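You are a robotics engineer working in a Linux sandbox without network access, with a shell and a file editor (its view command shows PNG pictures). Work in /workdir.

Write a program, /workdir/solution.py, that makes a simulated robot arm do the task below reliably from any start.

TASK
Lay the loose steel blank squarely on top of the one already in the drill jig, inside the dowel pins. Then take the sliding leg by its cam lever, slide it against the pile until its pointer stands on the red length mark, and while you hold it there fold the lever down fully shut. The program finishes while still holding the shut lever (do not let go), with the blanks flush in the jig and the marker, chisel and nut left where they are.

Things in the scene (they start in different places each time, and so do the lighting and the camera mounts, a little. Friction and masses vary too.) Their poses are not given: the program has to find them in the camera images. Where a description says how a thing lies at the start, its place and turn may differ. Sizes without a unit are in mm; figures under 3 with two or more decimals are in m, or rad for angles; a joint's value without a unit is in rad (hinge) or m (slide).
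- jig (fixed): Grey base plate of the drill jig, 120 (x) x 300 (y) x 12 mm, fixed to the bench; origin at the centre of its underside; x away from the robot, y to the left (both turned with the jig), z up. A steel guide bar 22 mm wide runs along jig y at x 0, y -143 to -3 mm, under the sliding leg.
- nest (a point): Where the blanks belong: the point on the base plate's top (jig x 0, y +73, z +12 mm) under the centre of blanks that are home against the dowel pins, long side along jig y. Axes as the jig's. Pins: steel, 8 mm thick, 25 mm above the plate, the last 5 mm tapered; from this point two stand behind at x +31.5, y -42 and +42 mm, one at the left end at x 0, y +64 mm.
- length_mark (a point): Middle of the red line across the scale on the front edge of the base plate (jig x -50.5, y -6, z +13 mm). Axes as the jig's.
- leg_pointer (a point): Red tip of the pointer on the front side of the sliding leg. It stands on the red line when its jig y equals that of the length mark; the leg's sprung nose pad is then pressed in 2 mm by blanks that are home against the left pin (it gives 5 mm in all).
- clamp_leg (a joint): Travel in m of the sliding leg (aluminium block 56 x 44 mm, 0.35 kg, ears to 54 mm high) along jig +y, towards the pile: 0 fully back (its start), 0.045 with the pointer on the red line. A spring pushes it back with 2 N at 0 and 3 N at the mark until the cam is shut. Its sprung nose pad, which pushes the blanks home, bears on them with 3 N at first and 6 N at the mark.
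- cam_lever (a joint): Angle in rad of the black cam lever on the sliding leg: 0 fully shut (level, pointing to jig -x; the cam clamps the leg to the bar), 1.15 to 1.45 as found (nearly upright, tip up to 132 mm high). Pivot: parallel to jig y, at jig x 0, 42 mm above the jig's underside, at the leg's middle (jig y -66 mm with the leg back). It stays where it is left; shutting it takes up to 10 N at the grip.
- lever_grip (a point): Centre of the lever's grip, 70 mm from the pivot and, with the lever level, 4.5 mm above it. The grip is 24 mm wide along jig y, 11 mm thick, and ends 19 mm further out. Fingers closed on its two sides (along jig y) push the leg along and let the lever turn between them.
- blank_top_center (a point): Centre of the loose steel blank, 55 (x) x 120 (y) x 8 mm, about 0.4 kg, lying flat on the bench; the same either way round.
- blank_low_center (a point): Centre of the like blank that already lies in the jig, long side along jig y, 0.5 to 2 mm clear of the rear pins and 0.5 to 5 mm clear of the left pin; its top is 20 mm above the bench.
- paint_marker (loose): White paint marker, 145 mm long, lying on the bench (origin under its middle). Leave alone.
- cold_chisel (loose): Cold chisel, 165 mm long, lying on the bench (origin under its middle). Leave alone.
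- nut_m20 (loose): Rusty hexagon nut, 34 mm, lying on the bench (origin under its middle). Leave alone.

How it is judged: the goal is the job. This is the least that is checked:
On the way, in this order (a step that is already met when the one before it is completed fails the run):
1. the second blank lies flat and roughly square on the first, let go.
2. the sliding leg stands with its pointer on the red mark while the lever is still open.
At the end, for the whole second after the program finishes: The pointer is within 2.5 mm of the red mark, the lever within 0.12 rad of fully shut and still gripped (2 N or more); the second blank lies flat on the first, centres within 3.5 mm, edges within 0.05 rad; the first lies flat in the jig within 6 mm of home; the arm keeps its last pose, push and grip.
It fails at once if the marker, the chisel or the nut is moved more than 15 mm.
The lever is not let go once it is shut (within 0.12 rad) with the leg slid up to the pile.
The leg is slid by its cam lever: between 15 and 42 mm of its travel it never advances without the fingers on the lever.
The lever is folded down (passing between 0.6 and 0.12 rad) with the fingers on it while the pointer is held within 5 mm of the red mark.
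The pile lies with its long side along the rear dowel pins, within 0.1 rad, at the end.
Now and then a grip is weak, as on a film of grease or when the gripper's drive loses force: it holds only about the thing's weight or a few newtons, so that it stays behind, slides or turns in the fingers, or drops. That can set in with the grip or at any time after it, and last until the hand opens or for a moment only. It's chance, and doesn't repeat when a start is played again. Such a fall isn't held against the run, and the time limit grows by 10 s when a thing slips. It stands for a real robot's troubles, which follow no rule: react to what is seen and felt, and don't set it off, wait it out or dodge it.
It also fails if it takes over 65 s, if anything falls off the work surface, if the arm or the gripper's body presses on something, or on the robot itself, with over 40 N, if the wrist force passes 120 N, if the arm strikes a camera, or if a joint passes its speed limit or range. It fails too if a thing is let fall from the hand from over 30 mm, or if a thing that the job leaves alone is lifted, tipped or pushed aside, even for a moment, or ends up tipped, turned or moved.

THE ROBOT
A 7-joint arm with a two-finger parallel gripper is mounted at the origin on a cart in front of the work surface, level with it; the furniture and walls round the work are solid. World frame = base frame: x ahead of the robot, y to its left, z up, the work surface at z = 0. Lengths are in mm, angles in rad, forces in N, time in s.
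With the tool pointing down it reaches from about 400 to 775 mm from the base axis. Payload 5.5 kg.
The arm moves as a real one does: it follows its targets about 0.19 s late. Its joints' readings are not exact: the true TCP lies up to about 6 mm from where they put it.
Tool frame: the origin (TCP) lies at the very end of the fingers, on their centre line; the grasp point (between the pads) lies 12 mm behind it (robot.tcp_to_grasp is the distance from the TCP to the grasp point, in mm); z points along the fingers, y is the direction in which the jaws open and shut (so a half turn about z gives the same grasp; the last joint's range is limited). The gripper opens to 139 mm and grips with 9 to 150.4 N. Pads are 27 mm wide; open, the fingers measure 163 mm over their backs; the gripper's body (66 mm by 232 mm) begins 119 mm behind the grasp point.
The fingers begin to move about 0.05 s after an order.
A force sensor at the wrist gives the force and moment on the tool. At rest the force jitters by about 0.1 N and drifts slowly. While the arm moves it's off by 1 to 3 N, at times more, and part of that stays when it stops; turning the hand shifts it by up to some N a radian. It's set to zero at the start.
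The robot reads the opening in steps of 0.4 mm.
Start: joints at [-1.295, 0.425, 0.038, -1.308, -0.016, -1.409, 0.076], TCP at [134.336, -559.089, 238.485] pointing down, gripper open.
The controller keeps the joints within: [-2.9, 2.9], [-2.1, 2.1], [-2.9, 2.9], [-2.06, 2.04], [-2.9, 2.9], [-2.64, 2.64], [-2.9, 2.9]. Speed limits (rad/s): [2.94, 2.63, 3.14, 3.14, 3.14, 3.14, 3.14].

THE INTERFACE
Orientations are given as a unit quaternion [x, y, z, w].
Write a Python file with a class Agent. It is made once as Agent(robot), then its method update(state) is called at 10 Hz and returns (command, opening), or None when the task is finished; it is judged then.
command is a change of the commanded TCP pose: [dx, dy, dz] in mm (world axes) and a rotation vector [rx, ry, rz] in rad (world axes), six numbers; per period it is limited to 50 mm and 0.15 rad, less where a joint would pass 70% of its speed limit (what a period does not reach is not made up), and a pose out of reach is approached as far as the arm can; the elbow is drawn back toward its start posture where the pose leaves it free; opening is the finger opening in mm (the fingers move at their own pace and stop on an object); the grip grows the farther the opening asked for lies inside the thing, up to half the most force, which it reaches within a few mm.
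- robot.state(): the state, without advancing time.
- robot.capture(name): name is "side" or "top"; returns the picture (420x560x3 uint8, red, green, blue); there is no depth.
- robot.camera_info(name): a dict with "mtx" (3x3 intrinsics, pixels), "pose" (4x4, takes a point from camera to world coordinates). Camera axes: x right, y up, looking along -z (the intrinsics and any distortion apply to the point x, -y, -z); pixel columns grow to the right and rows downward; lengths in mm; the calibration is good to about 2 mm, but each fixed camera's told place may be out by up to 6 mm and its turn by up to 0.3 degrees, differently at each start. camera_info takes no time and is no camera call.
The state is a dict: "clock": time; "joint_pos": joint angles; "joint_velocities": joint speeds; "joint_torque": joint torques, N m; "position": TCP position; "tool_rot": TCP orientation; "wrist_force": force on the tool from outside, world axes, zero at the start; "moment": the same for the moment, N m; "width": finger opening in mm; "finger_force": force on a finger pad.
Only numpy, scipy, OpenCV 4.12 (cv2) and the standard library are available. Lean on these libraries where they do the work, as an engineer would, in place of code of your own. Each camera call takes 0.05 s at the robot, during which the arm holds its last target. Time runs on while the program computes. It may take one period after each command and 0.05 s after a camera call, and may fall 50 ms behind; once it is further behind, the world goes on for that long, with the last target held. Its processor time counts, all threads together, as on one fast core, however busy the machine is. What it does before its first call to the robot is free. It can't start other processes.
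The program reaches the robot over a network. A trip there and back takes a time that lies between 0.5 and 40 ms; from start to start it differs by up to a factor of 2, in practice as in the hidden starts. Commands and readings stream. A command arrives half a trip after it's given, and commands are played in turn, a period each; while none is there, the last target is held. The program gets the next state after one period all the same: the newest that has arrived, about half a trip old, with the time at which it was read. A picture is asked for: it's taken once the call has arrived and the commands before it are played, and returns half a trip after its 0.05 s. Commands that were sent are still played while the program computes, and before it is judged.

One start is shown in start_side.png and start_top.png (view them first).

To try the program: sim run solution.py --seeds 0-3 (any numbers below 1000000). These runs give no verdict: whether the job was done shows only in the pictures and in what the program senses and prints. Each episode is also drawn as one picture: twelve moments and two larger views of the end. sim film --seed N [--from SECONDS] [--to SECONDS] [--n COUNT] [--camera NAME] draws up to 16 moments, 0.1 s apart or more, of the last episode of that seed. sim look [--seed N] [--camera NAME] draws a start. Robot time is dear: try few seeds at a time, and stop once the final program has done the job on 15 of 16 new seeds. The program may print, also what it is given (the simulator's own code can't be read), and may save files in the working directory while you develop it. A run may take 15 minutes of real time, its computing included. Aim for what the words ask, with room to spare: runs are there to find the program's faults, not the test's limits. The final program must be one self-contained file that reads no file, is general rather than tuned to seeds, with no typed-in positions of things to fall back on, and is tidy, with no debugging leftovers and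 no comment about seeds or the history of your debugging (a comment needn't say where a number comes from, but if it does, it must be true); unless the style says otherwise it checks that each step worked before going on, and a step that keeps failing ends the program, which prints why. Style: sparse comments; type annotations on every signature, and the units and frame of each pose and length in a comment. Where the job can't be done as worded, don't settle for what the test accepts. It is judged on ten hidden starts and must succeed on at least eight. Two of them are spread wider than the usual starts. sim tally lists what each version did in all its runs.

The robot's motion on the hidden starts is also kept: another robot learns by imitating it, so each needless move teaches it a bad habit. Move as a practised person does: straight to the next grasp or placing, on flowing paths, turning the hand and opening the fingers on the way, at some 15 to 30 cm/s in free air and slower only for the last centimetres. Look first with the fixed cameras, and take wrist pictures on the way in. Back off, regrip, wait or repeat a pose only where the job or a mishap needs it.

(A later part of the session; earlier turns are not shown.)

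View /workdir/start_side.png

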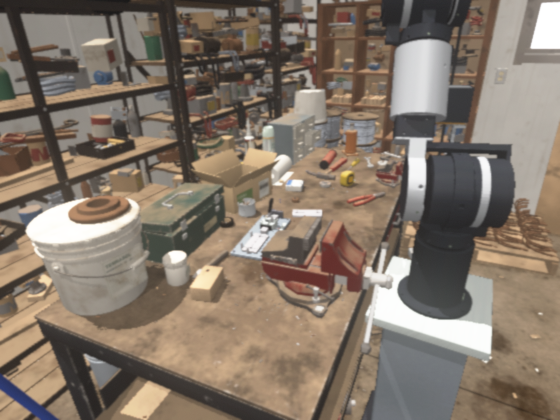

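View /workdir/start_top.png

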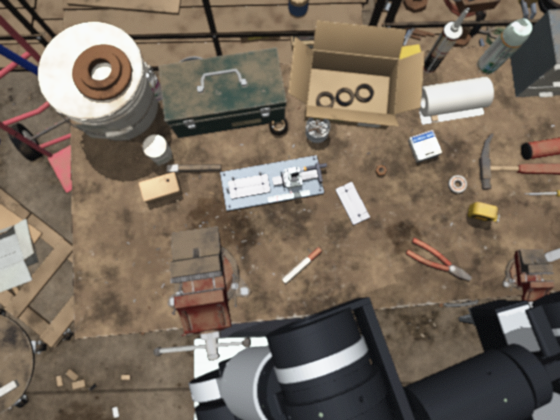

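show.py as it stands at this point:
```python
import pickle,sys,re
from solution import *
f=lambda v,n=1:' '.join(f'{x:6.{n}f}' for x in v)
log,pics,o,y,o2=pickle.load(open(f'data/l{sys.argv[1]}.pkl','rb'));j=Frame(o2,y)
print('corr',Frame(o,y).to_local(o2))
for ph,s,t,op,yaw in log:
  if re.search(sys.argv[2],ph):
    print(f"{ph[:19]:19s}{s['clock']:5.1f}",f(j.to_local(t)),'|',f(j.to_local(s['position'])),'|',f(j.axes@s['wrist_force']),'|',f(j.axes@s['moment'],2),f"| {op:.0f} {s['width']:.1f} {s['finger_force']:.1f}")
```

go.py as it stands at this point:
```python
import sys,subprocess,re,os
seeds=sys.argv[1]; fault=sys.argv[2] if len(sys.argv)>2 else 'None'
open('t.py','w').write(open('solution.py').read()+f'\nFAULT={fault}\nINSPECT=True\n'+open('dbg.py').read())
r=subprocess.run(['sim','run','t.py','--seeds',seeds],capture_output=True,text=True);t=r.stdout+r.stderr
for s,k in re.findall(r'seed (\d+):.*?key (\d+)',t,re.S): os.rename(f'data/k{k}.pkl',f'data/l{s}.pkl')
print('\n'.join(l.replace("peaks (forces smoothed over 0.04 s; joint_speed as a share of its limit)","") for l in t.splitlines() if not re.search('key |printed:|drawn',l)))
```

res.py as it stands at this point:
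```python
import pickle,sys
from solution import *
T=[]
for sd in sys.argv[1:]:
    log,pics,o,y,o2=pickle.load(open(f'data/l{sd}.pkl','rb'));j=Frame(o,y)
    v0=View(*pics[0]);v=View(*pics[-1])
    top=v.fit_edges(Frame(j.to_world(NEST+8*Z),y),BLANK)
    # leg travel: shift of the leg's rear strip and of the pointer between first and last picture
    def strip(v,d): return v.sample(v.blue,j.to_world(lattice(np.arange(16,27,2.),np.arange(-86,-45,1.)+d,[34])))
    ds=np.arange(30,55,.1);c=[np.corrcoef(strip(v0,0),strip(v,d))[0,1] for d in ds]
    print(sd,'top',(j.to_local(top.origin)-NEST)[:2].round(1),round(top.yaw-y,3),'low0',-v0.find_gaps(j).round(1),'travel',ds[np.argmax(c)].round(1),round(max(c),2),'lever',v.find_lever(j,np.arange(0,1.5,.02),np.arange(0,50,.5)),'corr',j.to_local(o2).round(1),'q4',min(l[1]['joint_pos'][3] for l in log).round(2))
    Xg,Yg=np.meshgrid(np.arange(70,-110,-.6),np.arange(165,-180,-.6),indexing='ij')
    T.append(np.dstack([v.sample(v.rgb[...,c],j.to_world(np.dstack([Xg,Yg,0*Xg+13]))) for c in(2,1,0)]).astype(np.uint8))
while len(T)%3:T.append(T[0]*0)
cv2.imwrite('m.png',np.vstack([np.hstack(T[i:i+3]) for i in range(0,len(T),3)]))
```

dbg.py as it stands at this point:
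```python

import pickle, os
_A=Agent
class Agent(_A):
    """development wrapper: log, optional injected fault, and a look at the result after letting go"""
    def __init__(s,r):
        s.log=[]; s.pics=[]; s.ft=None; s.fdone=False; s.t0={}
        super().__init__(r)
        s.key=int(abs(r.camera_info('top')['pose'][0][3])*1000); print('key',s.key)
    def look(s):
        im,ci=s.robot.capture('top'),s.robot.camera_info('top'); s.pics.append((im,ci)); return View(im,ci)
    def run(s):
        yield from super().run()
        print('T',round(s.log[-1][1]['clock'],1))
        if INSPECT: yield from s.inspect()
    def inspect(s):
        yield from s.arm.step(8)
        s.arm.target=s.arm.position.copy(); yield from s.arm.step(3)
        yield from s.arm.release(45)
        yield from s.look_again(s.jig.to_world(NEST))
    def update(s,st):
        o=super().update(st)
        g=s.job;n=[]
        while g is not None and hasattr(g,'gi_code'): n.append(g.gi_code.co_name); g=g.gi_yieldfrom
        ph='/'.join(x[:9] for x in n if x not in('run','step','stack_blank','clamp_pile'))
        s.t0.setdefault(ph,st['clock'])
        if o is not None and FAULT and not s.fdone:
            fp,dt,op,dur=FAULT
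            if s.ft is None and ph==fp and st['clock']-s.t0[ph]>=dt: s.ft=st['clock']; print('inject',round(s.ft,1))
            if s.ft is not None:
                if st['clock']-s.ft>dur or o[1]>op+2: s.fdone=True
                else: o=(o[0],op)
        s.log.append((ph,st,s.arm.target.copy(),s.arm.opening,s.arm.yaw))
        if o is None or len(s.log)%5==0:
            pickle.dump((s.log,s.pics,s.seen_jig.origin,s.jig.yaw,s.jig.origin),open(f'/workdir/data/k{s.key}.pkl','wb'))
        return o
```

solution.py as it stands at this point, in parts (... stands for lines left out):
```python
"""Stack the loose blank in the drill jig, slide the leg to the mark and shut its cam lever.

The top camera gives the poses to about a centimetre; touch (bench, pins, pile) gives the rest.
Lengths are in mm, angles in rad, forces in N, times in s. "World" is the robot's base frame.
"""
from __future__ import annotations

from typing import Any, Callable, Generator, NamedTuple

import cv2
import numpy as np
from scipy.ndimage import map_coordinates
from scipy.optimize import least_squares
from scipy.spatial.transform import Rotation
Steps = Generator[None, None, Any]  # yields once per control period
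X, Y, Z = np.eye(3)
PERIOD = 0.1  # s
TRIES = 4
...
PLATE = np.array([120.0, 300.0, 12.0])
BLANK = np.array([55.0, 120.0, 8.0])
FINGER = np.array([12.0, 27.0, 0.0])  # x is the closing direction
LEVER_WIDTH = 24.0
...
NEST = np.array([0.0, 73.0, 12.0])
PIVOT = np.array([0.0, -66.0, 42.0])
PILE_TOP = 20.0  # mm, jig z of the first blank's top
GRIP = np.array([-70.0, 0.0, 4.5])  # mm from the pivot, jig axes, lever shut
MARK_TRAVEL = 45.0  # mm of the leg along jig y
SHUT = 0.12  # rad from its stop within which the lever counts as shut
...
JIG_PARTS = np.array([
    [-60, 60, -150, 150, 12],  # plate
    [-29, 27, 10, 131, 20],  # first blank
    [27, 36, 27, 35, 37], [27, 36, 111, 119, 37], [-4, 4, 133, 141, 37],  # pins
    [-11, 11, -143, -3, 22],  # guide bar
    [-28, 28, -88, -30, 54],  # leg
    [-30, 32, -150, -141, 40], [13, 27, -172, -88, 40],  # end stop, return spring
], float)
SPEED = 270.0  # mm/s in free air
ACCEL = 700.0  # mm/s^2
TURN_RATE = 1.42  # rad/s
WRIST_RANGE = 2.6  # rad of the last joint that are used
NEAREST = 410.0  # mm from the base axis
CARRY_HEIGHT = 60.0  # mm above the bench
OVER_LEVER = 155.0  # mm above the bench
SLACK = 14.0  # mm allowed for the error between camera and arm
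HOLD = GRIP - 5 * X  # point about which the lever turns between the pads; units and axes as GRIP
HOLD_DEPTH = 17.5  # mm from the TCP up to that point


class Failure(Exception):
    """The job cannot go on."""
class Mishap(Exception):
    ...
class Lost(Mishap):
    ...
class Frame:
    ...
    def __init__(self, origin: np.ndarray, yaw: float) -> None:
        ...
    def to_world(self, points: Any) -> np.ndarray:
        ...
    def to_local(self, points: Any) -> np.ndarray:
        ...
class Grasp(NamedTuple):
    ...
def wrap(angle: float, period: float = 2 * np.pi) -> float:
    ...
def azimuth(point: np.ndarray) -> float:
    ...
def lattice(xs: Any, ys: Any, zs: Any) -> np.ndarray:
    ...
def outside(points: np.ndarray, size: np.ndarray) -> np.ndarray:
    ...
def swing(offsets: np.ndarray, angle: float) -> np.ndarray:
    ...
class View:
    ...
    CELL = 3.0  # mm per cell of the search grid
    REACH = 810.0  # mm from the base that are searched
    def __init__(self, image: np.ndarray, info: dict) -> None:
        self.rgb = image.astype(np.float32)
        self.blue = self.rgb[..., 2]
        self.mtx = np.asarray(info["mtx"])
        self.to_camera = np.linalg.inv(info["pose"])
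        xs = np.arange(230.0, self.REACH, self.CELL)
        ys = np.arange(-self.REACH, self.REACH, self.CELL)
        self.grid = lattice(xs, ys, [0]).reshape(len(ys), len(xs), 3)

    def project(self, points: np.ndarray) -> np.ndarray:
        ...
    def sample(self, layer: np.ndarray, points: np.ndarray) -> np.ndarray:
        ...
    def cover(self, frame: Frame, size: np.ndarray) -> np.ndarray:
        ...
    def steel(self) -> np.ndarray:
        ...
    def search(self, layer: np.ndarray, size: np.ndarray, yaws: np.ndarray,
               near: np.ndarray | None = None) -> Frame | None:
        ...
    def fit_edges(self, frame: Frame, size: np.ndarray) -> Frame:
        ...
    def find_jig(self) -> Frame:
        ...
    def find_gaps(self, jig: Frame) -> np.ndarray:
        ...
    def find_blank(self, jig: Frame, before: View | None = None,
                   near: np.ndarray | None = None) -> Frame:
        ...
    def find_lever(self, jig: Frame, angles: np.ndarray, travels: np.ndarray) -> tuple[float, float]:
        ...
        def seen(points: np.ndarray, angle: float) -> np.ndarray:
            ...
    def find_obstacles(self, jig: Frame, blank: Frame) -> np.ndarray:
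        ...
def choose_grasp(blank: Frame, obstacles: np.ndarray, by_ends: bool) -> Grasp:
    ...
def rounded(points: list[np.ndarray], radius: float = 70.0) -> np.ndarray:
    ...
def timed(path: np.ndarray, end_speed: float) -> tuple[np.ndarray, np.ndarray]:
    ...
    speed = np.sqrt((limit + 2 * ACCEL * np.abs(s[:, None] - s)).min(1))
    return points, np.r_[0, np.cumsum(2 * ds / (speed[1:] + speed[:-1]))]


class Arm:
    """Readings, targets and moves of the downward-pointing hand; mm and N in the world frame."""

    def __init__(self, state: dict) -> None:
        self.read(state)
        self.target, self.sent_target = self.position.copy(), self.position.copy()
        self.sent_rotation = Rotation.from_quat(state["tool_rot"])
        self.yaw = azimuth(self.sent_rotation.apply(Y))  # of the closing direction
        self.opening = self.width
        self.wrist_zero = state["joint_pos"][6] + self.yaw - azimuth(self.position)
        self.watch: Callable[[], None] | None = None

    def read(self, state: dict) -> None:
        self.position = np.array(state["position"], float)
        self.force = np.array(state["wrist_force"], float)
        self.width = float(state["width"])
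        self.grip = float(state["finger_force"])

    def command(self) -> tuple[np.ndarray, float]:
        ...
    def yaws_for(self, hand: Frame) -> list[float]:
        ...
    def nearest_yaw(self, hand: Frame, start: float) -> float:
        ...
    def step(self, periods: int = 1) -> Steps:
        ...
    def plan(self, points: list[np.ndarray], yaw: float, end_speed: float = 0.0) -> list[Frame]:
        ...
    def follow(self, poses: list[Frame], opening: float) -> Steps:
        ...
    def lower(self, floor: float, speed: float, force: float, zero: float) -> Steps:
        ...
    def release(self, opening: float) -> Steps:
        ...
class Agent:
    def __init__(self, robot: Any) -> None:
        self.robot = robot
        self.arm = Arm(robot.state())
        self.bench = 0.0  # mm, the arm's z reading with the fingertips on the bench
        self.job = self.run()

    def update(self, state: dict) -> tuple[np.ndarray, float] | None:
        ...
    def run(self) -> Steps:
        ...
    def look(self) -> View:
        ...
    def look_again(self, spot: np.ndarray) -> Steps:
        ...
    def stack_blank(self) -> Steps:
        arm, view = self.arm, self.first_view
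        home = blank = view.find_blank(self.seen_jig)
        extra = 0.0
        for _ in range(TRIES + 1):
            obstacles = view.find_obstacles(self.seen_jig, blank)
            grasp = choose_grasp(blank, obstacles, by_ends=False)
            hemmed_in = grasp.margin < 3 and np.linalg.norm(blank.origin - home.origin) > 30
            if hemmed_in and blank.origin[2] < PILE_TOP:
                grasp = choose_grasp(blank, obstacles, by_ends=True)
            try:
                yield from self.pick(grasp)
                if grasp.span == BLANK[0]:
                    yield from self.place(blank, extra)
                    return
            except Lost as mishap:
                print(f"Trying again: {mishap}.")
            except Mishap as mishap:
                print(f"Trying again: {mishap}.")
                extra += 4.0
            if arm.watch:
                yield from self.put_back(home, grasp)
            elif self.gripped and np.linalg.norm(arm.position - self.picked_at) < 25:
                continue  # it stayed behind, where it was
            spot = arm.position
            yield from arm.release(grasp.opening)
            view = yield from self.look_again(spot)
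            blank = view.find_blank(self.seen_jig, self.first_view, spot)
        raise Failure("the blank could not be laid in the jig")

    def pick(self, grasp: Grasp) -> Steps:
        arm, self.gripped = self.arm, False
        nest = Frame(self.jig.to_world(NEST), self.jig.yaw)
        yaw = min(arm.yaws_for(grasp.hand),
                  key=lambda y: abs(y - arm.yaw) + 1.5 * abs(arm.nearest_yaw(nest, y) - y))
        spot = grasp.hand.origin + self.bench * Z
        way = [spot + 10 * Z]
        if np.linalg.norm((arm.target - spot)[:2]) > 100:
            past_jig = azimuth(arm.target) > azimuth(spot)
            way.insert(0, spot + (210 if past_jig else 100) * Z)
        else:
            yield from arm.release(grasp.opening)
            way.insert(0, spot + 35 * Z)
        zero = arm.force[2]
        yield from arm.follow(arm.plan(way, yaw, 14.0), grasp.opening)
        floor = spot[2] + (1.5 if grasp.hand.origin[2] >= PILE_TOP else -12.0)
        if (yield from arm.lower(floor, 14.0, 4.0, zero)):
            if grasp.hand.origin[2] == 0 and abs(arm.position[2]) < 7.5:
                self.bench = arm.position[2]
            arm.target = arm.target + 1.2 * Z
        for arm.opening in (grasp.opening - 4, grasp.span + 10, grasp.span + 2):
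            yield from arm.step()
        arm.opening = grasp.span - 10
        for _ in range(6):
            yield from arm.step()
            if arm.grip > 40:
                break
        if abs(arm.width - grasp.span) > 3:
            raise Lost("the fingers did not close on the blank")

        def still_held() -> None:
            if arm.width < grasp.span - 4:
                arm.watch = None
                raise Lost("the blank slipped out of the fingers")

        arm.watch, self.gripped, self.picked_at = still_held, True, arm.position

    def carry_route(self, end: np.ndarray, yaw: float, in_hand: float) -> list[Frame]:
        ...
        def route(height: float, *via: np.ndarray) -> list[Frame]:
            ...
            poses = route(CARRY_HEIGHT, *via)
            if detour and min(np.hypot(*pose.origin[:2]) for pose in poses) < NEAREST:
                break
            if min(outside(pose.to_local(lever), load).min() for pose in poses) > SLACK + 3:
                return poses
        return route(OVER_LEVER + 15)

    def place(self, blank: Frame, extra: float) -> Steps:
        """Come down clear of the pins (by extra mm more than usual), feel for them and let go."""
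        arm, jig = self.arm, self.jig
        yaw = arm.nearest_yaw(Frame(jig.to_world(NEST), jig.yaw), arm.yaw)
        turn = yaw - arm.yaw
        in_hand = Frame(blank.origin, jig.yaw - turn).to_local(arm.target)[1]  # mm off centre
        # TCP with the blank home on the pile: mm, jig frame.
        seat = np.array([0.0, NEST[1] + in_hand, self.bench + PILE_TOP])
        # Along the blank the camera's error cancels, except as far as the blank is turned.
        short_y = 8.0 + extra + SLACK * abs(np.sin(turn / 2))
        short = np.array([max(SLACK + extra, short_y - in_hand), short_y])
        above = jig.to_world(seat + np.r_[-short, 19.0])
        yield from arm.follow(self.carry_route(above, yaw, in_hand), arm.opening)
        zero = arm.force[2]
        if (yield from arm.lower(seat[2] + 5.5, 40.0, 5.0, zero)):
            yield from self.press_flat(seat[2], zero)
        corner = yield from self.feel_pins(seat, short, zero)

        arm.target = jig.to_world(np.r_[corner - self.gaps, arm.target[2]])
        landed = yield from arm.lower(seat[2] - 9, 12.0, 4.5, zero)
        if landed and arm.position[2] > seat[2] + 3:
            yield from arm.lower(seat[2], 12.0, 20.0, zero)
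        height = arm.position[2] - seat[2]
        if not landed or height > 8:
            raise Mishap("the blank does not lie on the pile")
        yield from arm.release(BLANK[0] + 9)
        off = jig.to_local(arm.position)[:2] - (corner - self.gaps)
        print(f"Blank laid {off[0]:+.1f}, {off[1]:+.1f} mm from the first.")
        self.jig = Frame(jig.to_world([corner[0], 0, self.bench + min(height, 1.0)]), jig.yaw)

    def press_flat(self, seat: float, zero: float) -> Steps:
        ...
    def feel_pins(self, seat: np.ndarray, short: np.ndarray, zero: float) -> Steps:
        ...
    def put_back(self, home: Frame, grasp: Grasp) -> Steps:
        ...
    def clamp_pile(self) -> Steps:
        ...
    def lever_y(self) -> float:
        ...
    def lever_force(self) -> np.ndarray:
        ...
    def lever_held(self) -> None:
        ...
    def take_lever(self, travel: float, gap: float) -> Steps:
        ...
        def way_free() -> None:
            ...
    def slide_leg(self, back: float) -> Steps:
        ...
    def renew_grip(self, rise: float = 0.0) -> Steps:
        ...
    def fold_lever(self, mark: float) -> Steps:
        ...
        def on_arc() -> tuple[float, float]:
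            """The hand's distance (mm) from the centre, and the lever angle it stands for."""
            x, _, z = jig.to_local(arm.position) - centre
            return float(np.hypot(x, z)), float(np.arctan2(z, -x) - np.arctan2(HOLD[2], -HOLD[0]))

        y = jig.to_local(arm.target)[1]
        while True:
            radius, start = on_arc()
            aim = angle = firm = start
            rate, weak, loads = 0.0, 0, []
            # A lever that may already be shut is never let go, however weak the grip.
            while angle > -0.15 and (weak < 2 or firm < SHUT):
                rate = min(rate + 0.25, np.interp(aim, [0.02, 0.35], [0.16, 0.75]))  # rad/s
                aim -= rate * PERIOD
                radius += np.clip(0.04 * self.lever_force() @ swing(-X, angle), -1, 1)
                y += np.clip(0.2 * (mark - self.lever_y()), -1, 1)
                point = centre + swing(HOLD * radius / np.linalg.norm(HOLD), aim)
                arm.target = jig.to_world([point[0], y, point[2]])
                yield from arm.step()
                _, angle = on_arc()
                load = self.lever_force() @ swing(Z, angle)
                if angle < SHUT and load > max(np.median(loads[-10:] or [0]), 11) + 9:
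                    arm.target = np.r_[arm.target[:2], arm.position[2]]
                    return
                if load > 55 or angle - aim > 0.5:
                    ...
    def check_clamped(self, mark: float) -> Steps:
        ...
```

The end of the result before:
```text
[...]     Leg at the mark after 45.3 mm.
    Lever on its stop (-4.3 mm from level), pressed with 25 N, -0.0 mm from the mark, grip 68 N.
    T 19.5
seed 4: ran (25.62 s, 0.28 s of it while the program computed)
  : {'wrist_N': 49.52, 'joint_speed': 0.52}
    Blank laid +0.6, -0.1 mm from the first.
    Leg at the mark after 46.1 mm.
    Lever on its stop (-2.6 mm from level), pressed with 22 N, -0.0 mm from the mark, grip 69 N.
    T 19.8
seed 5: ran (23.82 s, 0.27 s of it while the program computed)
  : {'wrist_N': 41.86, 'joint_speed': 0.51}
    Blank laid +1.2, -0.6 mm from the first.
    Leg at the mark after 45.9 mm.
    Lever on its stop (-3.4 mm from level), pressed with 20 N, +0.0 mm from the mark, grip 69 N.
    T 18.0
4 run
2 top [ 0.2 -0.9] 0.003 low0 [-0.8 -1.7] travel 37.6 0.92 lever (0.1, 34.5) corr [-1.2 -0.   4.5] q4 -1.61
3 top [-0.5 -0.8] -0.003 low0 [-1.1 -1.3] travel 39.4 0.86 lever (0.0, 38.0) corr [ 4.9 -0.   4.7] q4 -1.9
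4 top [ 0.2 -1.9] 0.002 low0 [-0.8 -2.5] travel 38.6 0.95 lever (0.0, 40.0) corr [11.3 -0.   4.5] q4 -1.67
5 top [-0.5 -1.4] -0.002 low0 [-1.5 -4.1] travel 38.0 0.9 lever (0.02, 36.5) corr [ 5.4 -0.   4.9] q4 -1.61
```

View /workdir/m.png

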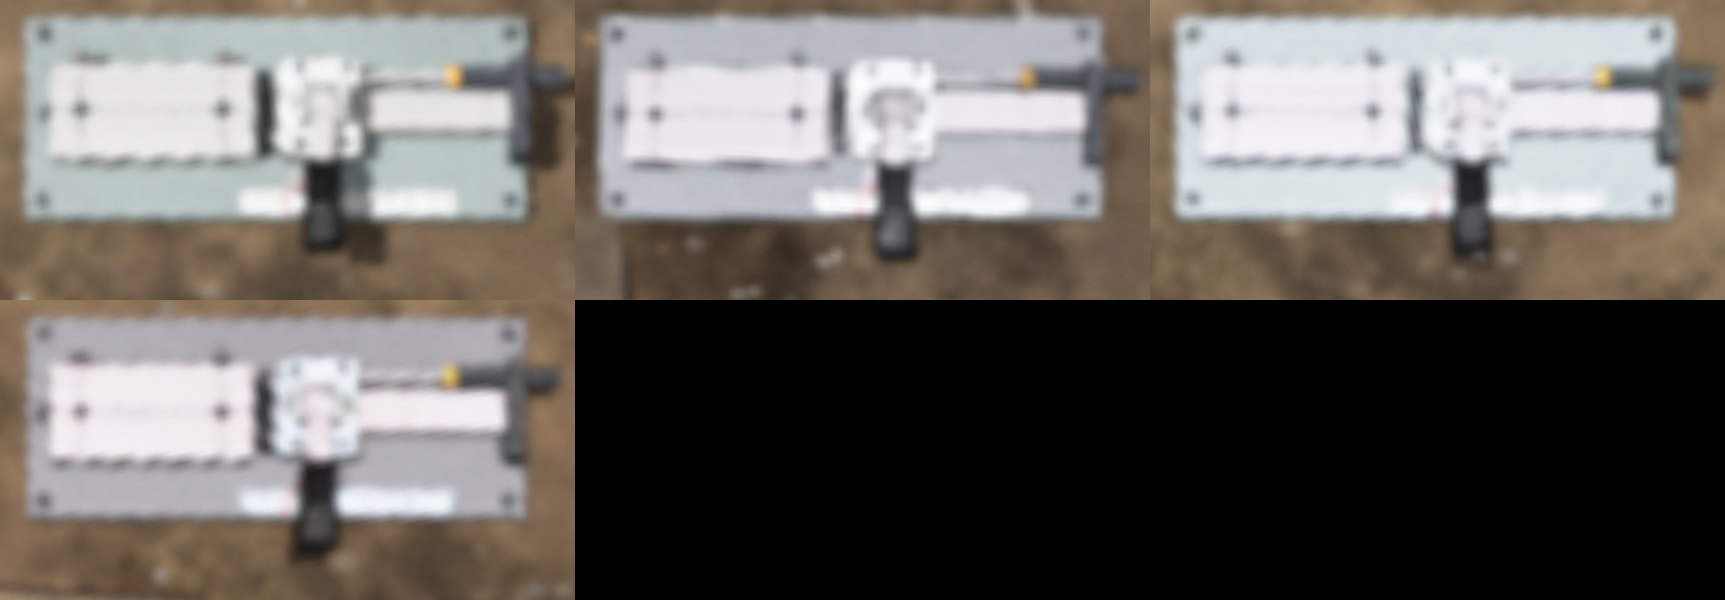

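```bash
cd /workdir; python3 show.py 4 'leve$|slide|check|insp' | grep -v '^fold'| head -52|cut -c1-150; cp dbg.py dbg0.py; python3 - <<'E'
s=open('dbg.py').read()
s=s.replace("""        yield from s.arm.step(8)
""","""        yield from s.arm.step(8)
        s.side()
""").replace("""        yield from s.look_again(s.jig.to_world(NEST))
""","""        s.side()
        yield from s.look_again(s.jig.to_world(NEST))
        s.side()
        yield from s.arm.step(30)
        s.side(); s.look()
    def side(s): s.pics.append((s.robot.capture('side'),s.robot.camera_info('side')))
""")
open('dbg.py','w').write(s)
E
python3 go.py 6; cp dbg0.py dbg.py; python3 - <<'E'
import pickle
from solution import *
log,pics,o,y,o2=pickle.load(open('data/l6.pkl','rb'));j=Frame(o,y)
for k in(3,6): print(View(*pics[k]).find_lever(j,np.zeros(1),np.arange(0,50,.5)))
p=View(*pics[1]).project(j.to_world([0,0,25])).astype(int)-25
cv2.imwrite('m.png',np.hstack([cv2.resize(pics[k][0][p[1]:p[1]+50,p[0]:p[0]+50,::-1],None,fx=9,fy=9,interpolation=cv2.INTER_CUBIC) for k in(1,2,4,5)]))
E
```

View /workdir/m.png

```text
corr [ 1.13290171e+01 -6.09101540e-15  4.50358475e+00]
take_leve           14.2  -16.5  -64.0   97.8 |  -15.2  -64.4  116.5 |    1.1   -0.4   -0.7 |   0.02  -0.05  -0.01 | 52 58.0 0.0
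take_leve           14.3  -16.5  -64.0   97.8 |  -16.2  -65.3  106.0 |    0.2   -0.8   -1.5 |  -0.01  -0.01   0.01 | 46 56.1 0.0
take_leve           14.4  -16.5  -64.0   97.8 |  -16.5  -64.5  100.7 |    1.1   -0.3   -0.7 |   0.03  -0.04   0.00 | 40 50.8 0.0
take_leve           14.5  -16.5  -64.0   97.8 |  -16.5  -64.1   99.2 |    0.8    0.0   -0.0 |   0.02  -0.07   0.01 | 34 44.7 0.0
take_leve           14.6  -16.5  -64.0   97.8 |  -16.9  -64.0   98.8 |    0.7    0.1   -0.1 |   0.02  -0.02  -0.00 | 28 38.7 0.0
take_leve           14.7  -16.5  -64.0   97.8 |  -16.6  -64.1   98.7 |    0.8   -0.2    0.1 |   0.01  -0.04   0.00 | 22 32.6 0.0
take_leve           14.8  -16.5  -64.0   97.8 |  -16.5  -64.2   98.5 |    0.9   -0.0    0.2 |   0.03  -0.03  -0.00 | 22 26.5 0.0
slide_leg           14.9  -16.5  -61.5   97.8 |  -16.5  -65.0   98.4 |   -0.7   -2.0    4.3 |  -0.48   0.41   0.03 | 22 23.5 70.0
slide_leg           15.0  -16.5  -56.5   97.8 |  -16.4  -65.0   98.4 |   -1.5   -2.3    6.1 |  -0.58   0.66   0.04 | 22 23.5 70.5
slide_leg           15.1  -16.5  -49.5   97.8 |  -16.5  -64.5   98.4 |   -0.1   -3.0    4.9 |  -0.74   0.30   0.05 | 22 23.5 70.5
slide_leg           15.2  -16.5  -42.5   97.8 |  -16.5  -62.1   98.4 |    0.1   -3.5    5.7 |  -0.80   0.20   0.01 | 22 23.5 70.5
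slide_leg           15.3  -16.5  -35.5   97.8 |  -16.4  -57.3   98.4 |   -1.5   -3.5    6.8 |  -0.86   0.74   0.03 | 22 23.5 70.5
slide_leg           15.4  -16.5  -30.2   97.8 |  -16.3  -51.2   98.3 |   -4.3   -3.1   16.9 |  -0.84   1.38   0.02 | 22 23.5 70.5
slide_leg           15.5  -16.5  -27.1   97.8 |  -16.3  -44.7   98.3 |   -5.0   -3.9   20.1 |  -0.89   1.67   0.00 | 22 23.5 70.5
slide_leg           15.6  -16.5  -25.3   97.8 |  -16.3  -38.0   98.3 |   -4.9   -3.2   18.9 |  -0.87   1.64  -0.02 | 22 23.5 70.5
slide_leg           15.7  -16.5  -24.2   97.8 |  -16.3  -32.8   98.3 |   -5.2   -3.2   18.0 |  -0.85   1.67  -0.05 | 22 23.5 70.5
slide_leg           15.8  -16.5  -23.1   97.8 |  -16.4  -29.3   98.3 |   -4.8   -3.2   16.4 |  -0.87   1.47  -0.05 | 22 23.5 70.5
slide_leg           15.9  -16.5  -22.0   97.8 |  -16.4  -27.2   98.4 |   -2.7   -3.4   13.2 |  -0.89   1.01  -0.03 | 22 23.5 70.5
slide_leg           16.0  -16.5  -20.9   97.8 |  -16.5  -25.7   98.4 |   -1.2   -3.6    9.0 |  -0.91   0.54  -0.02 | 22 23.5 70.5
slide_leg           16.1  -16.5  -19.8   97.8 |  -16.5  -24.7   98.5 |    0.1   -5.3    2.4 |  -1.40   0.14  -0.04 | 22 23.5 70.5
slide_leg           16.2  -16.5  -18.7   97.8 |  -16.5  -23.7   98.4 |   -1.0   -5.2    5.7 |  -1.40   0.42  -0.01 | 22 23.5 70.5
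slide_leg           16.3  -16.5  -17.6   97.8 |  -16.5  -22.6   98.5 |   -1.0   -5.4    5.7 |  -1.42   0.46  -0.02 | 22 23.5 70.5
slide_leg           16.4  -16.5  -16.5   97.8 |  -16.5  -21.8   98.5 |   -0.1   -7.0    4.4 |  -1.92   0.20  -0.03 | 22 23.5 70.6
slide_leg           16.5  -16.5  -15.4   97.8 |  -16.6  -21.1   98.5 |    0.4   -7.9    3.9 |  -2.15   0.09  -0.01 | 22 23.5 70.6
slide_leg           16.6  -16.5  -14.3   97.8 |  -16.6  -20.4   98.4 |    0.5   -8.9    3.6 |  -2.42   0.14  -0.03 | 22 23.5 70.6
check_cla           19.6  -79.5  -16.6   26.3 |  -76.8  -19.8   26.3 |   -3.4   -7.9   32.2 |  -2.19   0.13  -0.03 | 22 23.5 69.5
check_cla           19.7  -79.5  -16.6   26.3 |  -76.8  -19.8   25.7 |   -5.8   -7.2   42.9 |  -1.96   0.84  -0.04 | 22 23.5 69.3
check_cla           19.8  -79.5  -16.6   26.3 |  -76.9  -19.8   25.7 |   -4.3   -7.5   39.7 |  -2.05   0.43  -0.04 | 22 23.5 69.3
inspect             19.9  -79.5  -16.6   26.3 |  -76.7  -19.8   26.4 |    0.7   -9.1   22.4 |  -2.53  -0.57  -0.09 | 22 23.5 69.4
inspect             20.0  -79.5  -16.6   26.3 |  -76.7  -19.8   26.7 |    3.3  -10.1   14.5 |  -2.75  -1.13  -0.13 | 22 23.5 69.4
inspect             20.1  -79.5  -16.6   26.3 |  -76.7  -19.7   26.8 |    4.3  -10.3   10.2 |  -2.86  -1.36  -0.12 | 22 23.5 69.4
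inspect             20.2  -79.5  -16.6   26.3 |  -76.7  -19.7   26.9 |    4.9  -10.9    6.5 |  -2.98  -1.49  -0.12 | 22 23.5 69.4
inspect             20.3  -79.5  -16.6   26.3 |  -76.6  -19.7   27.1 |    5.6  -11.3    3.7 |  -3.06  -1.59  -0.15 | 22 23.5 69.4
inspect             20.4  -79.5  -16.6   26.3 |  -76.7  -19.7   27.1 |    6.3  -11.3    0.8 |  -3.15  -1.73  -0.15 | 22 23.5 69.5
inspect             20.5  -79.5  -16.6   26.3 |  -76.6  -19.7   27.3 |    6.4  -11.7   -0.8 |  -3.19  -1.71  -0.16 | 22 23.5 69.5
inspect             20.6  -79.5  -16.6   26.3 |  -76.6  -19.7   27.3 |    6.4  -11.5   -0.6 |  -3.19  -1.63  -0.15 | 22 23.5 69.5
inspect             20.7  -76.6  -19.7   27.3 |  -76.6  -19.7   27.3 |    6.3  -11.5   -0.0 |  -3.16  -1.62  -0.15 | 22 23.5 69.5
inspect             20.8  -76.6  -19.7   27.3 |  -76.6  -19.6   27.3 |    6.2  -11.3   -0.9 |  -3.12  -1.61  -0.16 | 22 23.5 69.4
inspect             20.9  -76.6  -19.7   27.3 |  -76.5  -19.8   27.5 |    1.7   -9.8   -1.9 |  -2.72  -0.40  -0.17 | 22 23.5 69.4
inspect/release     21.0  -76.6  -19.7   27.3 |  -76.6  -19.9   27.4 |   -2.4   -5.6    3.0 |  -1.62   0.50  -0.06 | 45 23.5 69.3
inspect/release     21.1  -76.6  -19.7   27.3 |  -76.6  -19.9   27.3 |   -3.0   -4.3    1.4 |  -1.28   0.90  -0.07 | 45 25.8 2.7
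inspect/release     21.2  -76.6  -19.7   27.3 |  -76.1  -19.1   27.3 |    0.6    0.4    0.2 |   0.08  -0.03   0.02 | 45 41.7 0.0
inspect/look_agai/f 21.3  -76.6  -19.7   30.8 |  -75.7  -19.0   27.5 |    0.8    0.2   -0.0 |   0.04  -0.04   0.01 | 45 44.7 0.0
inspect/look_agai/f 21.4  -76.6  -19.7   41.0 |  -76.1  -19.4   27.5 |    0.9   -0.1   -0.1 |   0.03  -0.03   0.01 | 45 45.1 0.0
inspect/look_agai/f 21.5  -76.6  -19.7   58.1 |  -76.8  -19.9   28.0 |    0.6   -0.1   -0.7 |   0.01  -0.05   0.01 | 45 45.1 0.0
inspect/look_agai/f 21.6  -76.6  -19.7   81.9 |  -78.0  -20.1   31.5 |    0.7   -0.1   -1.8 |   0.03  -0.04  -0.00 | 45 45.1 0.0
inspect/look_agai/f 21.7  -76.6  -19.7  108.6 |  -78.0  -19.9   42.2 |    0.1    0.1   -2.3 |   0.02  -0.05   0.01 | 45 45.1 0.0
inspect/look_agai/f 21.8  -76.6  -19.7  135.3 |  -77.2  -19.7   60.0 |    0.1    0.4   -1.5 |   0.03  -0.05  -0.01 | 45 45.1 0.0
inspect/look_agai/f 21.9  -76.6  -19.6  159.7 |  -76.7  -19.7   83.0 |    0.2   -0.2    0.1 |  -0.01  -0.05  -0.00 | 45 45.1 0.0
inspect/look_agai/f 22.0  -77.6  -17.3  179.6 |  -76.0  -19.3  108.7 |    0.8    1.1   -0.1 |   0.03  -0.06  -0.00 | 45 45.1 0.0
inspect/look_agai/f 22.1  -80.2  -11.6  196.2 |  -75.5  -19.1  134.6 |    1.0   -0.2    0.2 |   0.00  -0.03   0.01 | 45 45.1 0.0
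seed 6: ran (26.43 s, 0.28 s of it while the program computed)
  : {'wrist_N': 40.63, 'joint_speed': 0.5}
    Blank laid +0.7, -0.6 mm from the first.
    Leg at the mark after 47.0 mm.
    Lever on its stop (-2.8 mm from level), pressed with 18 N, -0.0 mm from the mark, grip 69 N.
    T 17.3
1 run
(0.0, 43.0)
(0.0, 43.0)
```

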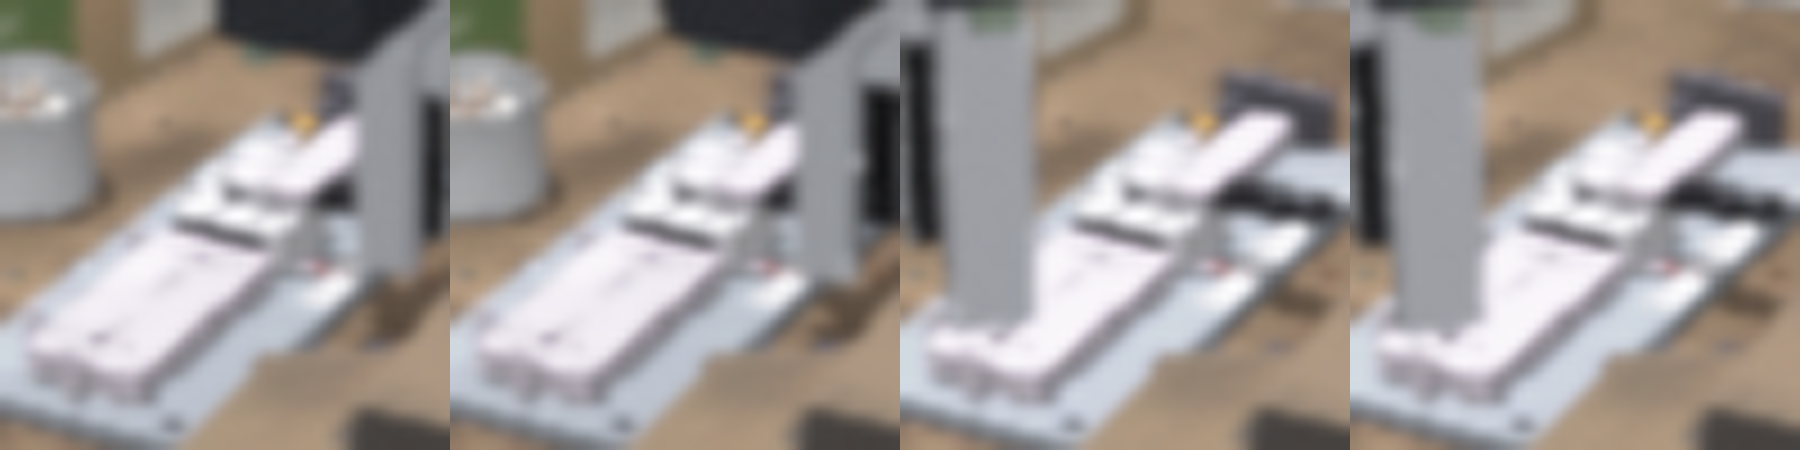

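```bash
cd /workdir; python3 - <<'E'
import pickle
from solution import *
log,pics,o,y,o2=pickle.load(open('data/l6.pkl','rb'));j=Frame(o,y)
v=View(*pics[5]);g=cv2.GaussianBlur(v.blue,(0,0),.5)
# align on the dark corner screws and the blank's marks
P=j.to_world([[-50,140,12],[-50,-140,12],[0,31,28]]);px=v.project(P)
dog=g-cv2.GaussianBlur(g,(0,0),1.5)
c=[(map_coordinates(dog,(px+[a,b])[:,::-1].T,order=3).sum(),a,b) for a in np.arange(-3,3,.1) for b in np.arange(-2.5,2.5,.1)]
d=np.array(min(c)[1:]);print(d)
p=v.project(j.to_world([-30,0,25])).astype(int)-30
im=cv2.resize(pics[5][0][p[1]:p[1]+60,p[0]:p[0]+60,::-1],None,fx=16,fy=16,interpolation=cv2.INTER_CUBIC)
q=lambda P:((v.project(j.to_world(P))+d-p+.5)*16).astype(int)
for a,col in((0,(0,255,0)),(.12,(0,0,255))):
    cv2.polylines(im,[q(PIVOT+[0,45,0]+swing(np.array([[-30,-12,4.5],[-89,-12,4.5],[-89,12,4.5],[-30,12,4.5]]),a))],True,col)
for k in q(np.array([[-50,140,12],[-50,-140,12],[0,31,28],[-50.5,-6,13]])):cv2.circle(im,k,5,(255,0,0))
cv2.imwrite('m.png',im)
E
python3 show.py 6 'pick|place' | cut -c1-125 | grep -v follow;python3 show.py 6 'release' | tail -3
```

View /workdir/m.png

```text
[ 2.4 -2.5]
corr [ 3.00880922e+00 -7.05210279e-15  4.35188672e+00]
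pick/lower           2.6 -147.9 -214.4    4.2 | -147.9 -214.5   23.5 |    0.1    0.3   -0.7 |   0.04  -0.05  -0.02 | 83 83.0 
pick/lower           2.7 -147.9 -214.4    2.8 | -148.6 -214.6   12.4 |   -0.1    0.2   -1.9 |  -0.01   0.00   0.01 | 83 83.0 
pick/lower           2.8 -147.9 -214.4    1.4 | -148.5 -214.9    7.4 |   -0.2   -0.2   -0.5 |   0.01   0.01  -0.02 | 83 83.0 
pick/lower           2.9 -147.9 -214.4    0.0 | -147.9 -215.4    5.7 |   -0.3    0.1    0.1 |   0.01   0.01  -0.00 | 83 83.0 
pick/lower           3.0 -147.9 -214.4   -1.4 | -147.5 -215.5    4.5 |   -0.5    0.1    0.1 |   0.02  -0.02   0.01 | 83 83.0 
pick/lower           3.1 -147.9 -214.4   -2.8 | -147.5 -215.3    2.7 |   -0.4    0.2    0.4 |   0.01   0.02  -0.01 | 83 83.0 
pick/lower           3.2 -147.9 -214.4   -4.2 | -147.7 -215.0    0.8 |   -0.1    0.3    0.2 |   0.02  -0.00  -0.01 | 83 83.0 
pick                 3.3 -147.9 -214.4    0.6 | -147.8 -215.0   -0.6 |   -3.4    4.4   42.2 |   2.16  -0.93   0.28 | 79 83.0 
pick                 3.4 -147.9 -214.4    0.6 | -147.0 -214.6   -0.7 |   -1.0    9.9   39.6 |   3.30  -1.13   0.38 | 65 81.1 
pick                 3.5 -147.9 -214.4    0.6 | -145.9 -214.0   -0.5 |    4.4    2.3    7.4 |   0.62  -1.41   0.00 | 57 76.2 
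pick                 3.6 -147.9 -214.4    0.6 | -146.9 -214.3   -0.4 |   -0.5   -0.2   -0.1 |  -0.01   0.01   0.02 | 45 63.3 
pick                 3.7 -147.9 -214.4    0.6 | -148.0 -214.6    0.1 |   -0.5   -0.5   -3.6 |  -0.73   1.24  -0.01 | 45 54.6 
place/lower          6.6  -17.0   61.9   34.4 |  -16.2   61.4   64.6 |   -0.5   -0.6   -6.5 |   0.02  -0.01   0.01 | 45 54.2 
place/lower          6.7  -17.0   61.9   30.4 |  -16.7   61.5   50.5 |    0.3    0.4   -5.9 |   0.03  -0.01  -0.02 | 45 54.2 
place/lower          6.8  -17.0   61.9   26.4 |  -16.7   61.4   41.8 |    0.3    0.0   -5.2 |   0.02  -0.02   0.01 | 45 54.2 
place/lower          6.9  -17.0   61.9   24.9 |  -16.4   61.3   36.5 |    0.1   -0.0   -4.2 |   0.01  -0.03  -0.01 | 45 54.2 
place/feel_pins      7.0  -15.5   63.4   24.9 |  -16.2   61.3   32.2 |   -0.2    0.1   -4.5 |   0.02  -0.04  -0.00 | 45 54.2 
place/feel_pins      7.1  -14.0   64.9   24.9 |  -16.6   61.4   28.4 |   -0.2   -0.1   -4.7 |  -0.01   0.00  -0.00 | 45 54.2 
place/feel_pins      7.2  -12.5   66.4   24.9 |  -16.6   62.0   26.2 |    0.1   -0.4   -4.8 |  -0.00  -0.05   0.00 | 45 54.2 
place/feel_pins      7.3  -11.0   67.9   24.9 |  -16.1   63.1   25.3 |   -0.4    0.1   -4.5 |   0.03   0.05  -0.01 | 45 54.2 
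place/feel_pins      7.4   -9.5   69.4   24.9 |  -13.9   64.2   25.3 |    0.2    0.1   -4.3 |  -0.00   0.00  -0.00 | 45 54.2 
place/feel_pins      7.5   -8.0   70.9   24.9 |  -12.0   65.7   25.3 |    0.1   -0.4   -4.5 |   0.01  -0.03   0.00 | 45 54.2 
place/feel_pins      7.6   -6.5   72.4   24.9 |  -10.6   67.5   25.2 |    0.2   -0.1   -4.5 |   0.01  -0.02  -0.00 | 45 54.2 
place/feel_pins      7.7   -5.0   73.9   24.9 |   -9.3   69.0   25.2 |    0.1   -0.1   -4.4 |   0.03  -0.01   0.01 | 45 54.2 
place/feel_pins      7.8   -3.5   75.4   24.9 |   -7.8   70.6   25.1 |    0.1    0.1   -4.6 |   0.03  -0.02   0.02 | 45 54.2 
place/feel_pins      7.9   -2.0   76.9   24.9 |   -6.4   72.1   25.1 |    0.0   -0.2   -4.3 |   0.03  -0.01  -0.01 | 45 54.2 
place/feel_pins      8.0   -0.5   78.4   24.9 |   -4.8   73.6   25.2 |   -0.1   -0.3   -4.7 |   0.01  -0.03   0.01 | 45 54.2 
place/feel_pins      8.1    1.0   79.9   24.9 |   -3.3   75.1   25.2 |   -0.3   -0.3   -4.5 |  -0.10   0.01   0.03 | 45 54.2 
place/feel_pins      8.2    2.5   72.4   24.9 |   -2.3   75.3   25.2 |   -1.3   -6.4   -4.5 |  -1.68   0.35   0.09 | 45 54.2 
place/feel_pins      8.3    4.0   72.4   24.9 |   -1.1   75.4   25.4 |   -2.4   -8.9   -4.4 |  -2.48   0.57   0.12 | 45 54.2 
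place/feel_pins      8.4   -1.1   72.4   24.9 |    0.2   75.2   25.4 |   -5.4   -2.0   -2.9 |  -0.61   1.51  -0.16 | 45 54.2 
place/feel_pins      8.5   -1.1   72.4   24.9 |    0.3   74.6   24.7 |   -8.9    1.5   -2.6 |   0.37   2.40  -0.36 | 45 54.2 
place/feel_pins      8.6   -1.1   72.4   24.9 |   -0.0   73.8   24.0 |   -2.4   -0.4   -4.2 |  -0.04   0.59  -0.10 | 45 54.2 
place/lower          8.7   -1.1   72.4   23.7 |   -0.2   74.0   23.8 |   -0.0    0.4   -4.7 |   0.06  -0.01  -0.01 | 45 54.2 
place/lower          8.8   -1.1   72.4   22.5 |   -0.4   73.6   24.6 |   -0.1    0.1   -4.1 |   0.03  -0.01   0.01 | 45 54.2 
place/lower          8.9   -1.1   72.4   21.3 |   -0.5   72.9   24.8 |    0.0   -0.1   -4.2 |   0.00  -0.03   0.00 | 45 54.2 
place/lower          9.0   -1.1   72.4   20.1 |   -0.6   72.5   24.4 |   -0.0    0.0   -4.3 |   0.02  -0.01  -0.00 | 45 54.2 
place/lower          9.1   -1.1   72.4   18.9 |   -0.4   72.2   23.9 |    0.1   -0.1   -4.4 |   0.02  -0.04  -0.00 | 45 54.2 
place/lower          9.2   -1.1   72.4   17.7 |   -0.5   72.1   22.5 |    0.0   -0.6   -4.4 |   0.02  -0.01   0.01 | 45 54.2 
place/lower          9.3   -1.1   72.4   16.5 |   -0.9   72.2   20.8 |    0.3   -0.3   -4.7 |   0.02  -0.03   0.00 | 45 54.2 
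place/release        9.4   -1.1   72.4   20.0 |   -0.9   72.0   20.0 |   -5.6    5.2   33.2 |   1.70   0.82   0.05 | 64 54.2 
place/release        9.5   -1.1   72.4   20.0 |   -0.4   71.9   19.6 |   -0.5   -0.5   -1.5 |   0.01   0.08   0.02 | 64 57.6 
place/release        9.5   -1.1   72.4   20.0 |   -0.4   71.9   19.6 |   -0.5   -0.5   -1.5 |   0.01   0.08   0.02 | 64 57.6 0.0
inspect/release     18.6  -77.7  -19.2   27.1 |  -77.7  -19.5   27.4 |   -4.2   -2.5    5.6 |  -0.72   0.71  -0.23 | 45 23.5 68.3
inspect/release     18.7  -77.7  -19.2   27.1 |  -77.5  -19.3   27.3 |   -0.5    0.1   -0.2 |   0.05  -0.04  -0.02 | 45 26.9 0.0
```

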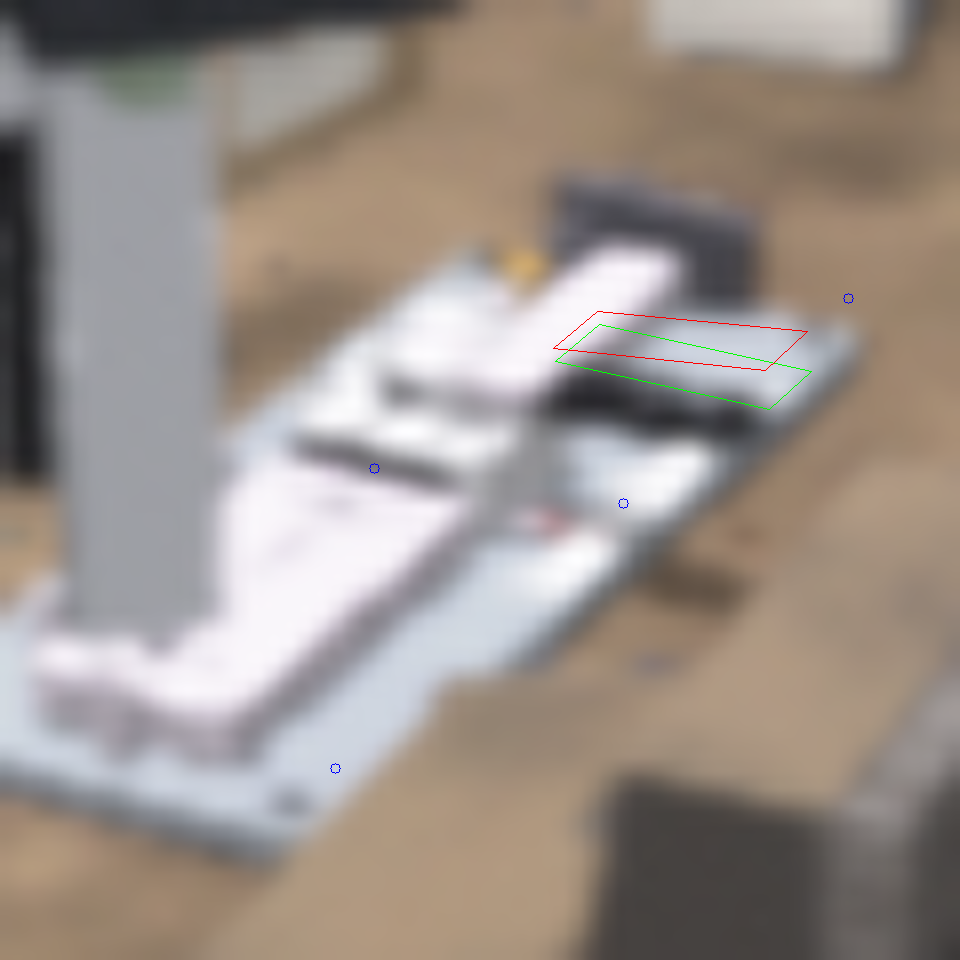

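```bash
cd /workdir; python3 - <<'E'
s=open('solution.py').read()
def R(a,b):
    global s
    assert s.count(a)==1,(a,s.count(a)); s=s.replace(a,b)
R("from typing","from collections import deque\nfrom typing")
R("SLACK = 14.0","TOUCH_SPEED = 7.5  # mm/s onto the bench and the pile\nCAMERA_BIAS = 3.5 * X  # mm, world: touch finds things about this far from where they are seen\nBENCH_READING = 4.0  # mm, the arm's usual z reading with the fingertips on the bench\nSLACK = 14.0")
R("""        self.to_camera = np.linalg.inv(info["pose"])
""","""        pose = np.array(info["pose"], float)  # camera to world, mm
        pose[:3, 3] += CAMERA_BIAS
        self.to_camera = np.linalg.inv(pose)
""")
R("""    def __init__(self, state: dict) -> None:
""","""    def __init__(self, state: dict) -> None:
        self.forces: deque[np.ndarray] = deque(maxlen=15)
""")
R("""        self.width = float(state["width"])
        self.grip = float(state["finger_force"])
""","""        self.forces.append(self.force)
        self.width = float(state["width"])
        self.grip = float(state["finger_force"])

    def usual_force(self) -> np.ndarray:
        return np.median(self.forces, axis=0)
""")
R("self.bench = 0.0  # mm, the arm's z reading with the fingertips on the bench","self.bench = BENCH_READING  # until it is felt")
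R("""        way = [spot + 10 * Z]
""","""        way = [spot + 4.5 * Z]
""")
R("""            way.insert(0, spot + 35 * Z)
        zero = arm.force[2]
        yield from arm.follow(arm.plan(way, yaw, 14.0), grasp.opening)
""","""        yield from arm.follow(arm.plan(way, yaw, TOUCH_SPEED), grasp.opening)
""")
R("else -12.0)","else -14.0)")
R("arm.lower(floor, 14.0, 4.0, zero)","arm.lower(floor, TOUCH_SPEED, 4.0, arm.usual_force()[2])")
R("place(blank, extra)","place(blank, grasp, extra)")
R("def place(self, blank: Frame, extra","def place(self, blank: Frame, grasp: Grasp, extra")
R(".to_local(arm.target)[1]  # mm off centre",".to_local(grasp.hand.origin)[1]  # mm")
R("""        zero = arm.force[2]
        if (yield from arm.lower(seat""","""        zero = arm.usual_force()[2]
        if (yield from arm.lower(seat""")
R("""corner - self.gaps, arm.target[2]])
        landed = yield from arm.lower(seat[2] - 9, 12.0, 4.5, zero)""","""corner - self.gaps, arm.target[2]])
        landed = yield from arm.lower(seat[2] - 7, TOUCH_SPEED, 4.5, zero)""")
R("arm.lower(seat[2], 12.0, 20.0, zero)","arm.lower(seat[2], TOUCH_SPEED, 20.0, zero)")
R("""            yield from arm.step()
        yield from arm.step(2)
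        return corner""","""            yield from arm.step()
        return corner""")
R("[0.02, 0.35], [0.16, 0.75]","[0.0, 0.3], [0.12, 0.75]")
R("""                    arm.target = np.r_[arm.target[:2], arm.position[2]]
                    return
""","""                    arm.target = np.r_[arm.target[:2], arm.position[2] - 1.0]
                    return
""")
open('solution.py','w').write(s)
E
python3 go.py 7 "('place/follow',0.1,57,1.0)"; python3 go.py 8 "('place/follow',1.9,57,0.3)"; python3 go.py 9 "('place/feel_pins',0.4,57,0.3)"; python3 res.py 7 8 9
```

```text
seed 7: ran (31.06 s, 0.46 s of it while the program computed)
  : {'wrist_N': 39.36, 'joint_speed': 0.52}
    inject 4.1
    Trying again: the blank slipped out of the fingers.
    Blank laid +0.1, -0.7 mm from the first.
    Leg at the mark after 46.5 mm.
    Lever on its stop (-4.1 mm from level), pressed with 24 N, -0.1 mm from the mark, grip 67 N.
    T 25.4
1 run
seed 8: ran (45.43 s, 0.56 s of it while the program computed)
  : {'wrist_N': 77.49, 'joint_speed': 0.51}
    inject 6.3
    Trying again: the blank slipped out of the fingers.
    Blank laid +0.6, -0.6 mm from the first.
    Leg at the mark after 46.3 mm.
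    Lever on its stop (-3.6 mm from level), pressed with 29 N, -0.3 mm from the mark, grip 69 N.
    T 39.8
1 run
seed 9: ran (31.83 s, 0.42 s of it while the program computed)
  : {'wrist_N': 34.63, 'joint_speed': 0.53}
    inject 8.1
    Trying again: the blank slipped out of the fingers.
    Blank laid +0.7, -0.3 mm from the first.
    Leg at the mark after 46.0 mm.
    Lever on its stop (-3.5 mm from level), pressed with 24 N, -0.2 mm from the mark, grip 69 N.
    T 26.2
1 run
7 top [-1.1 -1.7] -0.005 low0 [-1.1 -4.3] travel 39.2 0.95 lever (0.0, 42.5) corr [-1.3  0.   4.6] q4 -1.77
8 top [-0.2 -0.3] -0.002 low0 [-1.  -3.6] travel 39.7 0.9 lever (0.04, 40.0) corr [2.2 0.  5.1] q4 -1.91
9 top [-0.3 -1.9] -0.01 low0 [-0.8 -0.8] travel 34.5 0.89 lever (0.86, 37.0) corr [-6.4  0.   5. ] q4 -1.79
```

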